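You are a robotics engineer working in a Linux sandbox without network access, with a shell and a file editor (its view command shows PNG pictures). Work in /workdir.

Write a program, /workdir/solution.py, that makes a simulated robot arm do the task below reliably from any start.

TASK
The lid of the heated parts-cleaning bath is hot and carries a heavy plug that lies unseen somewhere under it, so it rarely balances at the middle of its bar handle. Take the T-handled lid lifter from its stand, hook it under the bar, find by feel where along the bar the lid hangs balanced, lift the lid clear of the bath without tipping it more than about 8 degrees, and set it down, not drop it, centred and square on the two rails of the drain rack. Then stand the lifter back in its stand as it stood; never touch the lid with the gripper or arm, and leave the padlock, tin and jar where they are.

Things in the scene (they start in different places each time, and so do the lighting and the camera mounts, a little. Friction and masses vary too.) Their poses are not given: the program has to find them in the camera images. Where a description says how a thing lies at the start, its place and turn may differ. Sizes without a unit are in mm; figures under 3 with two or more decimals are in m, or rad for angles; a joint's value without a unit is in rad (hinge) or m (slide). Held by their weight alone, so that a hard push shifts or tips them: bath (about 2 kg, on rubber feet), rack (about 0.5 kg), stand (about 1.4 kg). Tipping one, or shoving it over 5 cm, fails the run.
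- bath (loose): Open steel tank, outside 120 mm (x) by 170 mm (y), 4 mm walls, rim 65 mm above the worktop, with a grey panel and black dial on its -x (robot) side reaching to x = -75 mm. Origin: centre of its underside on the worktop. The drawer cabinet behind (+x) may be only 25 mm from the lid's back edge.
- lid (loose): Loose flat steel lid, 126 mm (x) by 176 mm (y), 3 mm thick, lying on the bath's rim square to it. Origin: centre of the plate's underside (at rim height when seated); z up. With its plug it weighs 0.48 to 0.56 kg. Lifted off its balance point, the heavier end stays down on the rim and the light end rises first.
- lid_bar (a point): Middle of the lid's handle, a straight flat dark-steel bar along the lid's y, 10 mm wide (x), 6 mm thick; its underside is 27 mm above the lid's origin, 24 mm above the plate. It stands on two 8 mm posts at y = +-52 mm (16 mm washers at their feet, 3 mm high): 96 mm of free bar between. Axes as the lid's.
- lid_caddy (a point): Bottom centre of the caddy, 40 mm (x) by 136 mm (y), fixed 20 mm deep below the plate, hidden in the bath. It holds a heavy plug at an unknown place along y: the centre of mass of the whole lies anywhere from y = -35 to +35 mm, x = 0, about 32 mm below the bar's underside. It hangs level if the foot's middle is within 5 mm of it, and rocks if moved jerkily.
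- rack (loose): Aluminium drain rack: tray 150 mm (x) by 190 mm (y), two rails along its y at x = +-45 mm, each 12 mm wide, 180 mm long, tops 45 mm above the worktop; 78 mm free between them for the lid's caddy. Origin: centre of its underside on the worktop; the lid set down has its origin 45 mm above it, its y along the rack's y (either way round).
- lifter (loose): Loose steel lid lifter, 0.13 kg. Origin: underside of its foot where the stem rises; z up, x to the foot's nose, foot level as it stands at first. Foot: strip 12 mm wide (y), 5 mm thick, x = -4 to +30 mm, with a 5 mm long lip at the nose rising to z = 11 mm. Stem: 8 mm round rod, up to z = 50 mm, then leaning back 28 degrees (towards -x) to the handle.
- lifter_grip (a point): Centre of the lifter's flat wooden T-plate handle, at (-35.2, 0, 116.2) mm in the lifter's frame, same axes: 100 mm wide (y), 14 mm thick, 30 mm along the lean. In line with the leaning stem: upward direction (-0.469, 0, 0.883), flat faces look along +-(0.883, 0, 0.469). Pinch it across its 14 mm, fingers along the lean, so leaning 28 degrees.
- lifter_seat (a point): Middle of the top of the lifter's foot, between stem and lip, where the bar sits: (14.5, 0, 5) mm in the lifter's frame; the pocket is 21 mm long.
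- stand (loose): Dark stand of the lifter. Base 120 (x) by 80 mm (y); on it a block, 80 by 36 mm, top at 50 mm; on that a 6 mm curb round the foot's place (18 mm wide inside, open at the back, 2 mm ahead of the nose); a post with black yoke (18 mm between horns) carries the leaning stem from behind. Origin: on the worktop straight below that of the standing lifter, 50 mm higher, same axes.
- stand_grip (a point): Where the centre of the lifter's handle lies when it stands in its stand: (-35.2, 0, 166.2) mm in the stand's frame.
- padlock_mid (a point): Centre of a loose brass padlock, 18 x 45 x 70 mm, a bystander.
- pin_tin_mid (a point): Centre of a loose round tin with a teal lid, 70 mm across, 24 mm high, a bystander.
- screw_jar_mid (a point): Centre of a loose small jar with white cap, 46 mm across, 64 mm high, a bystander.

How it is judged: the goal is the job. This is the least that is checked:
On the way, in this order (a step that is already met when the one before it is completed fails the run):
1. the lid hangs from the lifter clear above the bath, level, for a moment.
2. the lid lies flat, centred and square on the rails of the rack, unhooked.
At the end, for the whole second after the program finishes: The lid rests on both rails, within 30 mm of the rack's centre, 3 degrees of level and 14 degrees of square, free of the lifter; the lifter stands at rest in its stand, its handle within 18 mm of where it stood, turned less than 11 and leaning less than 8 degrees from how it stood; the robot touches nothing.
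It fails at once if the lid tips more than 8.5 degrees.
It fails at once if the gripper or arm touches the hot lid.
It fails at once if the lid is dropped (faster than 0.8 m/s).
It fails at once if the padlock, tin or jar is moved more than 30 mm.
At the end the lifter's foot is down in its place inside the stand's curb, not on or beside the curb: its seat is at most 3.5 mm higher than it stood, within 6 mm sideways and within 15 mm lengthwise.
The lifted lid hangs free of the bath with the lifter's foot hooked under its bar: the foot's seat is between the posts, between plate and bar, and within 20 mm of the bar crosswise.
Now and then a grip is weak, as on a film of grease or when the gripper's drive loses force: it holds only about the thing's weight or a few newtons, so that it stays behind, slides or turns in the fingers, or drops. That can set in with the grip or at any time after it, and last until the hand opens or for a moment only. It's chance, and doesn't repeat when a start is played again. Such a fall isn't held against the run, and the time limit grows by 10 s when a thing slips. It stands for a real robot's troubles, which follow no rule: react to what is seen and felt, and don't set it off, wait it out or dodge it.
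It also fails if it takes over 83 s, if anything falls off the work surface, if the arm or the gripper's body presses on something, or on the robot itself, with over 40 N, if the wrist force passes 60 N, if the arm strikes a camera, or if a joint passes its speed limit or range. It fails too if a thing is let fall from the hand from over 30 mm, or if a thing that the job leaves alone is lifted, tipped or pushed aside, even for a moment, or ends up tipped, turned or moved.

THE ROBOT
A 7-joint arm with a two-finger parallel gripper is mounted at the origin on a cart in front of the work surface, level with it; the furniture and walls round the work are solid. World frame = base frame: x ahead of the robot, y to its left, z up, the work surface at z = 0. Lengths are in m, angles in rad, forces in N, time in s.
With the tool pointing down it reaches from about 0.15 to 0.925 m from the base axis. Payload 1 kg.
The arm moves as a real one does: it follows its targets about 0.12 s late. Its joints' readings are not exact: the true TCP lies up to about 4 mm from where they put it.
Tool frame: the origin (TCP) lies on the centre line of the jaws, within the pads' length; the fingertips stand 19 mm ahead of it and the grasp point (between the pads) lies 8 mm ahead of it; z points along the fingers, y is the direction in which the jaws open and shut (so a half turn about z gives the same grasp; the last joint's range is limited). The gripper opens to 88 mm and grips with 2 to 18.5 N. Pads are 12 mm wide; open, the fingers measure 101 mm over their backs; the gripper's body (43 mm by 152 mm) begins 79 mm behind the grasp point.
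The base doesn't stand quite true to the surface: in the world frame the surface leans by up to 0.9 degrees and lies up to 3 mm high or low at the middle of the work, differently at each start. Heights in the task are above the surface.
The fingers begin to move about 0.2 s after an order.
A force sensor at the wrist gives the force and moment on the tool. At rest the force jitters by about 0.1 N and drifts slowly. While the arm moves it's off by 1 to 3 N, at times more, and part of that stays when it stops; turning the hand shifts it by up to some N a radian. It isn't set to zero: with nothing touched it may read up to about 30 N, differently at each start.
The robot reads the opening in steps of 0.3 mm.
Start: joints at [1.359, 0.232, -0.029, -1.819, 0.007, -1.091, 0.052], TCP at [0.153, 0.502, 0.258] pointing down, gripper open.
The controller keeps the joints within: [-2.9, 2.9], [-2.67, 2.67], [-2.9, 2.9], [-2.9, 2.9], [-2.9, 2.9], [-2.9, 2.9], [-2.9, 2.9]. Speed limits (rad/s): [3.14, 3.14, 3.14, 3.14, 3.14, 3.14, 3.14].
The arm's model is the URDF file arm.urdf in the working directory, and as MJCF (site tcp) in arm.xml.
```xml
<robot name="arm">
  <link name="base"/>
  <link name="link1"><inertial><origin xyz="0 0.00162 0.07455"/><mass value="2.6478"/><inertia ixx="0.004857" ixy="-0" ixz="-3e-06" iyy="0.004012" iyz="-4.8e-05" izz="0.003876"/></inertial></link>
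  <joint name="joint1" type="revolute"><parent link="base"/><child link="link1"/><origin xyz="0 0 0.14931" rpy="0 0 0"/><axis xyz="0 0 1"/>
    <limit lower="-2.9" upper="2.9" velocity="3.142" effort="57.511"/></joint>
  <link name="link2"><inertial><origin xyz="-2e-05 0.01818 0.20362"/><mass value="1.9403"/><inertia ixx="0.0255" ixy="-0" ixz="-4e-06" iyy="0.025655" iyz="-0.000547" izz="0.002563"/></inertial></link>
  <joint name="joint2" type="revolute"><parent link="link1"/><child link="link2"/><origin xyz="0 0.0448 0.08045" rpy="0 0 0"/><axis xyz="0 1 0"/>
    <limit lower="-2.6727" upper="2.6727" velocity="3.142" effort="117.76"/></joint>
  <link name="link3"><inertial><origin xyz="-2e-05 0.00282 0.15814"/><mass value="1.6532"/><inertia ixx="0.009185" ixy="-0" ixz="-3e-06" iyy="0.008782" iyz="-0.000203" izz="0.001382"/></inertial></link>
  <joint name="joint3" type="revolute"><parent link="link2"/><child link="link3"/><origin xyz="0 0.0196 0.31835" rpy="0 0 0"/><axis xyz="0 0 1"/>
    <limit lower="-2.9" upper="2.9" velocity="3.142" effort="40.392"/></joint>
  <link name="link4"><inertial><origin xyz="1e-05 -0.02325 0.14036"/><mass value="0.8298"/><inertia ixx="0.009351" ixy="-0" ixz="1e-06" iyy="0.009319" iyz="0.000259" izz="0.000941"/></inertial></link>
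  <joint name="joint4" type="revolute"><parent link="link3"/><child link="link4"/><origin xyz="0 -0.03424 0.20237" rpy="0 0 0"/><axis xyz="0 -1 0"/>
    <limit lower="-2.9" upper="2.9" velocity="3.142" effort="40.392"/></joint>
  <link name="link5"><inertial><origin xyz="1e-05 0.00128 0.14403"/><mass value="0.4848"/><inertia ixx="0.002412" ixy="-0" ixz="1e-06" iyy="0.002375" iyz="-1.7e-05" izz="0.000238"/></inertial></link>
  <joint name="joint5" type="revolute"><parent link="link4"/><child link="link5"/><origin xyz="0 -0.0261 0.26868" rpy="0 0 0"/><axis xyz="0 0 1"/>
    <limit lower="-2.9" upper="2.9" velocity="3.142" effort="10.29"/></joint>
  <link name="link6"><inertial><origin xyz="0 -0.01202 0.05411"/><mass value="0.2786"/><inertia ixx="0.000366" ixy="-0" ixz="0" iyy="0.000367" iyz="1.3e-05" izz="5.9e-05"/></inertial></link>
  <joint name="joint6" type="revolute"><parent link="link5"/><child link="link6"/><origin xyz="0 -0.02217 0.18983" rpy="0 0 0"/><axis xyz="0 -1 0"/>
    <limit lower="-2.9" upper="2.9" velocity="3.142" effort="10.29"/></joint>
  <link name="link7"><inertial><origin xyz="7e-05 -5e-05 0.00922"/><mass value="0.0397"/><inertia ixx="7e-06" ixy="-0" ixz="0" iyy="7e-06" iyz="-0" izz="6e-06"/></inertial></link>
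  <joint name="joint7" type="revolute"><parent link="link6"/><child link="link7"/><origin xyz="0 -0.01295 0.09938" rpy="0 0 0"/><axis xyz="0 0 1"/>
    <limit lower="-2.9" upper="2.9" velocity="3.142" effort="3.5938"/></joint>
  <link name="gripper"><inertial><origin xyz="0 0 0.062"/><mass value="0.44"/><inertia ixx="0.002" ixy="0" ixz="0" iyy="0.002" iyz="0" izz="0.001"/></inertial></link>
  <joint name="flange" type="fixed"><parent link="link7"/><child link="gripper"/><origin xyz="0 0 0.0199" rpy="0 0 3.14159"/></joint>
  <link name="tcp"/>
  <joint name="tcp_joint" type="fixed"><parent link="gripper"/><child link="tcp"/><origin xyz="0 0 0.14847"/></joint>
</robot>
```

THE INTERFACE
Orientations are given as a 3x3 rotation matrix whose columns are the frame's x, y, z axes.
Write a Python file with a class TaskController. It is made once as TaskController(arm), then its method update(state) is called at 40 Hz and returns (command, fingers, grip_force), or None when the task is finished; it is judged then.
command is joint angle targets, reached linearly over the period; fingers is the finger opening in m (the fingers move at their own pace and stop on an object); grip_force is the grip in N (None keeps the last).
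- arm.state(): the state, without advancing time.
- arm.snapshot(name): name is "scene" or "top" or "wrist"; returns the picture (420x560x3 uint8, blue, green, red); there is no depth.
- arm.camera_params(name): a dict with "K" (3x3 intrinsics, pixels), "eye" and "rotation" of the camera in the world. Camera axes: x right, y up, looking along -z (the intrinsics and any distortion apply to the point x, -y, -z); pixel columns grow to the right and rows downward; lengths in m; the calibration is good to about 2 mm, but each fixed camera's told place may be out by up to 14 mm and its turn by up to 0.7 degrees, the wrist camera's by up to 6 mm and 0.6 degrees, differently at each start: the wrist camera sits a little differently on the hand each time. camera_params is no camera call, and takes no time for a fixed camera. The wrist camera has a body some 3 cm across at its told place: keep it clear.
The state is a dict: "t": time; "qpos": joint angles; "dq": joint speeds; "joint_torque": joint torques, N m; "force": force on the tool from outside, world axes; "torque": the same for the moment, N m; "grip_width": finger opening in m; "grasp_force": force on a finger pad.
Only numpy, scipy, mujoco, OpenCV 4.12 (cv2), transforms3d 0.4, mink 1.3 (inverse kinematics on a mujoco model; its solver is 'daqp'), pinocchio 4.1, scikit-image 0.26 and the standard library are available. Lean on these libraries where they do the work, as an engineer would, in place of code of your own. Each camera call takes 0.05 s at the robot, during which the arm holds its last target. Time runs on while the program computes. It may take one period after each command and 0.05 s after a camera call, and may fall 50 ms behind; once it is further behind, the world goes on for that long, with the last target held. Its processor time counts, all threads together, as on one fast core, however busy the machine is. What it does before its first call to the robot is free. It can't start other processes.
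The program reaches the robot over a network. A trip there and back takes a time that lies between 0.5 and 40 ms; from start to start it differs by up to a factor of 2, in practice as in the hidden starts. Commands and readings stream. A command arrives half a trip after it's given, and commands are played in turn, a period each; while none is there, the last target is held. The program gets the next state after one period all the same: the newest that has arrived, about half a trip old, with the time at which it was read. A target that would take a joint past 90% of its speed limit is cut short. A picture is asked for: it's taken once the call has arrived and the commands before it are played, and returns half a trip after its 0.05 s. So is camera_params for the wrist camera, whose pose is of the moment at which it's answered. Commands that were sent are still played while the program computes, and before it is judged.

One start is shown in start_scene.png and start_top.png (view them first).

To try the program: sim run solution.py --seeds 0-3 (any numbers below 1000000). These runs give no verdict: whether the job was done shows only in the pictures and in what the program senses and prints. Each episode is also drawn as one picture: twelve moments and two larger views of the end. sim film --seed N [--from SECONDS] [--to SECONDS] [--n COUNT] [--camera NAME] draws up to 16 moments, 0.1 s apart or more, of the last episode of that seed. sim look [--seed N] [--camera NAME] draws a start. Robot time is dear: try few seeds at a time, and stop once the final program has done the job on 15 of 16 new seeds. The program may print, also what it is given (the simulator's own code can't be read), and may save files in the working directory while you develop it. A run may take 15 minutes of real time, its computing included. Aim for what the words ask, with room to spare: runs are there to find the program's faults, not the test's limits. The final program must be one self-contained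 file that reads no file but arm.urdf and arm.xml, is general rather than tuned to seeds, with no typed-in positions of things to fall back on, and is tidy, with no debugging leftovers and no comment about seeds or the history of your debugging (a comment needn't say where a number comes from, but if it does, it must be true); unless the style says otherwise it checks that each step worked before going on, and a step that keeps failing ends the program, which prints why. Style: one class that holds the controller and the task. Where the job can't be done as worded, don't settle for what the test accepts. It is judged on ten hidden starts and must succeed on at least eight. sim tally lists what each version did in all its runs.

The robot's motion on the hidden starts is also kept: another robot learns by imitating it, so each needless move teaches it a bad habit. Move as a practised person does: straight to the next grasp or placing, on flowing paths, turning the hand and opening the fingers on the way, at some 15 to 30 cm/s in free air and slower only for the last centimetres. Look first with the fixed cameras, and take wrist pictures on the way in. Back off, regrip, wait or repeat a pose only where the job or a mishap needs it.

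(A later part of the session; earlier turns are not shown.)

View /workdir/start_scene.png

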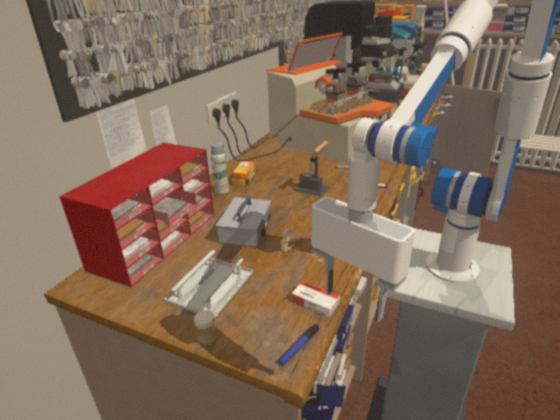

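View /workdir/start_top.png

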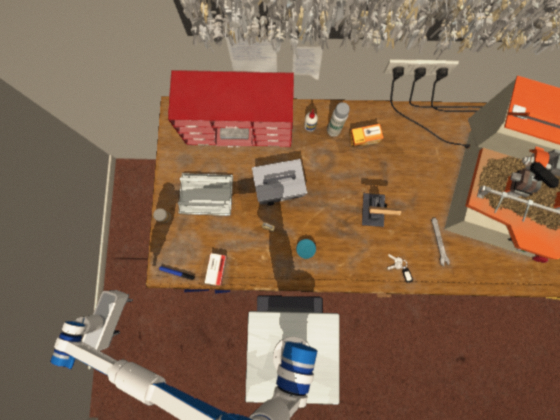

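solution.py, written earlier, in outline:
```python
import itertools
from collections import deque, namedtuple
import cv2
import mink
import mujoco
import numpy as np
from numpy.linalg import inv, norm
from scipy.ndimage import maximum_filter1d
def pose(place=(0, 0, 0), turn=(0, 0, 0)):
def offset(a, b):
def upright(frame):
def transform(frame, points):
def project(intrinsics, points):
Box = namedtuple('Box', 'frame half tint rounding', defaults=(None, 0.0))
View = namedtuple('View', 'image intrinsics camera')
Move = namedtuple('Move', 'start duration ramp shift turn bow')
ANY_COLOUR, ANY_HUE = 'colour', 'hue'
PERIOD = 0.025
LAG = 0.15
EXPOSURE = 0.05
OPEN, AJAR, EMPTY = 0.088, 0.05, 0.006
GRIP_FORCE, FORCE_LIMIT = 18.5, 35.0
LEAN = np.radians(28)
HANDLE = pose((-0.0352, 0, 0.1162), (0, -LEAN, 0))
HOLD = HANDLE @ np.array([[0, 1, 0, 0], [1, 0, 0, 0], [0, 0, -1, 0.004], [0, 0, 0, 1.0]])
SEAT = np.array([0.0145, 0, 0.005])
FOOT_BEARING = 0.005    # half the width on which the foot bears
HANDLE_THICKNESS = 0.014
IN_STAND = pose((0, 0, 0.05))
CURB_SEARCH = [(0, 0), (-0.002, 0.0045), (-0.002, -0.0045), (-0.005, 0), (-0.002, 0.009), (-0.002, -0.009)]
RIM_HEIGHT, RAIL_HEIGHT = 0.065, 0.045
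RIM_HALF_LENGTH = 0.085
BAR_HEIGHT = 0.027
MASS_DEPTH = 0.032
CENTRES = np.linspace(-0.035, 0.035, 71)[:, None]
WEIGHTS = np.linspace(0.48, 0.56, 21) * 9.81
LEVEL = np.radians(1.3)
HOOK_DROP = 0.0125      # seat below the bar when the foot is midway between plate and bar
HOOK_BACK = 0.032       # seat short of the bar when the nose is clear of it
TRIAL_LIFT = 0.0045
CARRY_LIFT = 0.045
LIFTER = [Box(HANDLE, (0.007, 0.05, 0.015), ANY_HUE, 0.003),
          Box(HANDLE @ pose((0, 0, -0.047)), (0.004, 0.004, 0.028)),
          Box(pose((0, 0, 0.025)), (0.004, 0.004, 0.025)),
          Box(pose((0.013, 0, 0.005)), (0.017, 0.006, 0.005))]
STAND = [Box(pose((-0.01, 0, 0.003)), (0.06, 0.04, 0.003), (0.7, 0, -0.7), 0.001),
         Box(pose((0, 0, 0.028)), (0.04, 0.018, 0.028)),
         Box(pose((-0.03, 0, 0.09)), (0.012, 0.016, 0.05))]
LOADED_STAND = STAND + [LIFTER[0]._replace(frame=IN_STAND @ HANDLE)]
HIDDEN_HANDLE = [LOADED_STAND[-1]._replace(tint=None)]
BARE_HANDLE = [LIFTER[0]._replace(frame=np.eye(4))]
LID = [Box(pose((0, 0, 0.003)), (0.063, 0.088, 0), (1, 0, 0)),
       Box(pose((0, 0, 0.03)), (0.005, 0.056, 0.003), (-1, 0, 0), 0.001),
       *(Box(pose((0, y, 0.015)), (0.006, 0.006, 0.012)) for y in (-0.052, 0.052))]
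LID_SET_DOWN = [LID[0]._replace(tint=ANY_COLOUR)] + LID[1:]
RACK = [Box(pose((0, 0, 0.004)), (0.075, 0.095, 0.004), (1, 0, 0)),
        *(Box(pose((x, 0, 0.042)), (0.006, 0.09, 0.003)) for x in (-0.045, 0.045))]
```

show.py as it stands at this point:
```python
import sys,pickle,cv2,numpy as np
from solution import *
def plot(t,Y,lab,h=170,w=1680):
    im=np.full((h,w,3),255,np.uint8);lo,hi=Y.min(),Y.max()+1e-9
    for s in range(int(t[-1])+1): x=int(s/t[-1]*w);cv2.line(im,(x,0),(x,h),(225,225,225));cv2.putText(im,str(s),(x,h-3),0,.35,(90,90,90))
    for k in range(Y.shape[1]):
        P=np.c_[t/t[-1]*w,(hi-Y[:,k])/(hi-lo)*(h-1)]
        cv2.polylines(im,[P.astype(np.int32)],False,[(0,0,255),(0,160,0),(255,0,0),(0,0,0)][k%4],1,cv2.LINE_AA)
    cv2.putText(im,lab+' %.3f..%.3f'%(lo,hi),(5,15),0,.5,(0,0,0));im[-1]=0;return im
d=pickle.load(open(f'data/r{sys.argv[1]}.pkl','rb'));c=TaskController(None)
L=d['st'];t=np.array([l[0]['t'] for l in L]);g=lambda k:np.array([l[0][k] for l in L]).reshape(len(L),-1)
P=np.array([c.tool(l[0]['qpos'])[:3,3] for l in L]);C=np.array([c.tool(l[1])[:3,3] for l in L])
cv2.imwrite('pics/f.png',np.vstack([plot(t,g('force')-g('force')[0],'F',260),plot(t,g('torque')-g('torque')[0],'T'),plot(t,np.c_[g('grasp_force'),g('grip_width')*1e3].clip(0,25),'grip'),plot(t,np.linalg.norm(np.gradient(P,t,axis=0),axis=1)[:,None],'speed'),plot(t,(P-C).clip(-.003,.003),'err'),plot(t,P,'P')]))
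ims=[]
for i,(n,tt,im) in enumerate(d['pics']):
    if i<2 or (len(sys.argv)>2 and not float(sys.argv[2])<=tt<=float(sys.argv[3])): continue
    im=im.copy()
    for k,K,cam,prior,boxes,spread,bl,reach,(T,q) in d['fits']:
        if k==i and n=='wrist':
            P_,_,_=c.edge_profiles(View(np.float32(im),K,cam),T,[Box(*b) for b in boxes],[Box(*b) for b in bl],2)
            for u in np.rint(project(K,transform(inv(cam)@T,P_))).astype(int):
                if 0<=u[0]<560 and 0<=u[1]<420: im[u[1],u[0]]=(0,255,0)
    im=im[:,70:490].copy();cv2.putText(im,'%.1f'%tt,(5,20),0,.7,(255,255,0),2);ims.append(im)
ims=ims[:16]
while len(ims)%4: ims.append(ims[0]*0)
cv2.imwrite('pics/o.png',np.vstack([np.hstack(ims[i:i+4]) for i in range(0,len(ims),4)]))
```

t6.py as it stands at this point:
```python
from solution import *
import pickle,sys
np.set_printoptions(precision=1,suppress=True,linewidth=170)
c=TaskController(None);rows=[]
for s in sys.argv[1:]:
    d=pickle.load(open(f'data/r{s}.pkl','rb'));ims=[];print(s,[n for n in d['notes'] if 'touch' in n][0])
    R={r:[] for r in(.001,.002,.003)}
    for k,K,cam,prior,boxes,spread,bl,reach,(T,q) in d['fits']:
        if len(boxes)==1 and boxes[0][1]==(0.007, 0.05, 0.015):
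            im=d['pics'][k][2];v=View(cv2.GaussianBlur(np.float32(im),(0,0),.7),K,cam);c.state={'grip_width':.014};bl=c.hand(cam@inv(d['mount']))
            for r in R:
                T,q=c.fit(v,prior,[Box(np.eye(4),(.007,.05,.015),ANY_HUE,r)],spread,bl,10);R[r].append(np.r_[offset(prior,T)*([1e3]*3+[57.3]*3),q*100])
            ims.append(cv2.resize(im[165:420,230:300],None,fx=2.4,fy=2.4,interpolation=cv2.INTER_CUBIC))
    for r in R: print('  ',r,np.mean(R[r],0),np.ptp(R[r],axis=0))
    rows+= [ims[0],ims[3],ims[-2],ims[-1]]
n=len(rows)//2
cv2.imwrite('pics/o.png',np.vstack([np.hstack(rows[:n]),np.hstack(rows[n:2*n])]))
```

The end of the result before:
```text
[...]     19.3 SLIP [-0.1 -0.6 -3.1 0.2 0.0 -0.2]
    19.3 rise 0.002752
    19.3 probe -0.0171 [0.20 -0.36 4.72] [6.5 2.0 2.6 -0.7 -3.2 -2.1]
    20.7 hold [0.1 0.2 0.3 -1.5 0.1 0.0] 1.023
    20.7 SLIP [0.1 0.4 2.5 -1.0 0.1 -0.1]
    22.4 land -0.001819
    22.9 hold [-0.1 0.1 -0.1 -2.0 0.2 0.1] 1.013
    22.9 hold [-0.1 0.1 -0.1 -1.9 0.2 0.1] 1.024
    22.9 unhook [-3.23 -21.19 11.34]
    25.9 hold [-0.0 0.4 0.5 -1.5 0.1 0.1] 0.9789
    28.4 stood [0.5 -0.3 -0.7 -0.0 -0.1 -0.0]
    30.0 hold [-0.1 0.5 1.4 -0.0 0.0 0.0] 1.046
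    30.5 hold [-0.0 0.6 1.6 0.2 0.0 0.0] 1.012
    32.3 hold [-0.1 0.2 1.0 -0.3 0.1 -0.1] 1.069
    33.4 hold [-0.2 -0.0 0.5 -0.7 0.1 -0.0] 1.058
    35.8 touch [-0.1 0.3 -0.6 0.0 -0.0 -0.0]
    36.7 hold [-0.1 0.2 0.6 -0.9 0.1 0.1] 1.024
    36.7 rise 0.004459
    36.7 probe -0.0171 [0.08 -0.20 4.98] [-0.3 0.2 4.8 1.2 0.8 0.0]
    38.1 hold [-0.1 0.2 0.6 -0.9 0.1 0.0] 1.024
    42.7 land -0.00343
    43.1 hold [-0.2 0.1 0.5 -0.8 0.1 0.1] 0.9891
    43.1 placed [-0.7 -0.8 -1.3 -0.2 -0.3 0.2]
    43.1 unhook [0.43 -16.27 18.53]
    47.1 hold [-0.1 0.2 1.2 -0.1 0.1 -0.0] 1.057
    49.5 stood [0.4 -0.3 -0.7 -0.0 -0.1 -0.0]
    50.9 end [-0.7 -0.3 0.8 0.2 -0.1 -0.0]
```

```bash
cd /workdir; cat > tr.py <<'E'
import sys,pickle,cv2,numpy as np
from solution import *
def plot(t,Y,lab,h=150,w=840):
    im=np.full((h,w,3),255,np.uint8);lo,hi=Y.min(),Y.max()+1e-9;X=lambda s:(s-t[0])/(t[-1]-t[0])*w
    for s in range(int(t[0])+1,int(t[-1])+1): x=int(X(s));cv2.line(im,(x,0),(x,h),(225,225,225));cv2.putText(im,str(s),(x,h-3),0,.35,(90,90,90))
    for k in range(Y.shape[1]):
        cv2.polylines(im,[np.c_[X(t),(hi-Y[:,k])/(hi-lo)*(h-1)].astype(np.int32)],False,[(0,0,255),(0,160,0),(255,0,0),(0,0,0)][k%4],1,cv2.LINE_AA)
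    cv2.putText(im,lab+' %.3f..%.3f'%(lo,hi),(5,15),0,.5,(0,0,0));im[-1]=0;im[:,-1]=0;return im
c=TaskController(None);cols=[]
for a in sys.argv[1:]:
    s,t0,t1=a.split(',');d=pickle.load(open(f'data/r{s}.pkl','rb'))
    L=[l for l in d['st'] if float(t0)<l[0]['t']<float(t1)];t=np.array([l[0]['t'] for l in L]);g=lambda k:np.array([l[0][k] for l in L]).reshape(len(L),-1)
    P=np.array([c.tool(l[0]['qpos'])[:3,3] for l in L])
    cols.append(np.vstack([plot(t,g('force')-g('force')[0],s+' F',200),plot(t,g('torque')-g('torque')[0],'T',200),plot(t,np.c_[g('grasp_force'),g('grip_width')*1e3].clip(0,25),'grip',100),plot(t,(P-P[0]).clip(-.12,.12),'P',200)]))
if len(cols)%2: cols.append(cols[0]*0)
cv2.imwrite('pics/f.png',np.vstack([np.hstack(cols[i:i+2]) for i in range(0,len(cols),2)]))
E
python tr.py 10,6,10 11,6,11 12,11,23 12,5.5,10; python show.py 12 9 24
```

View /workdir/pics/f.png

View /workdir/pics/o.png

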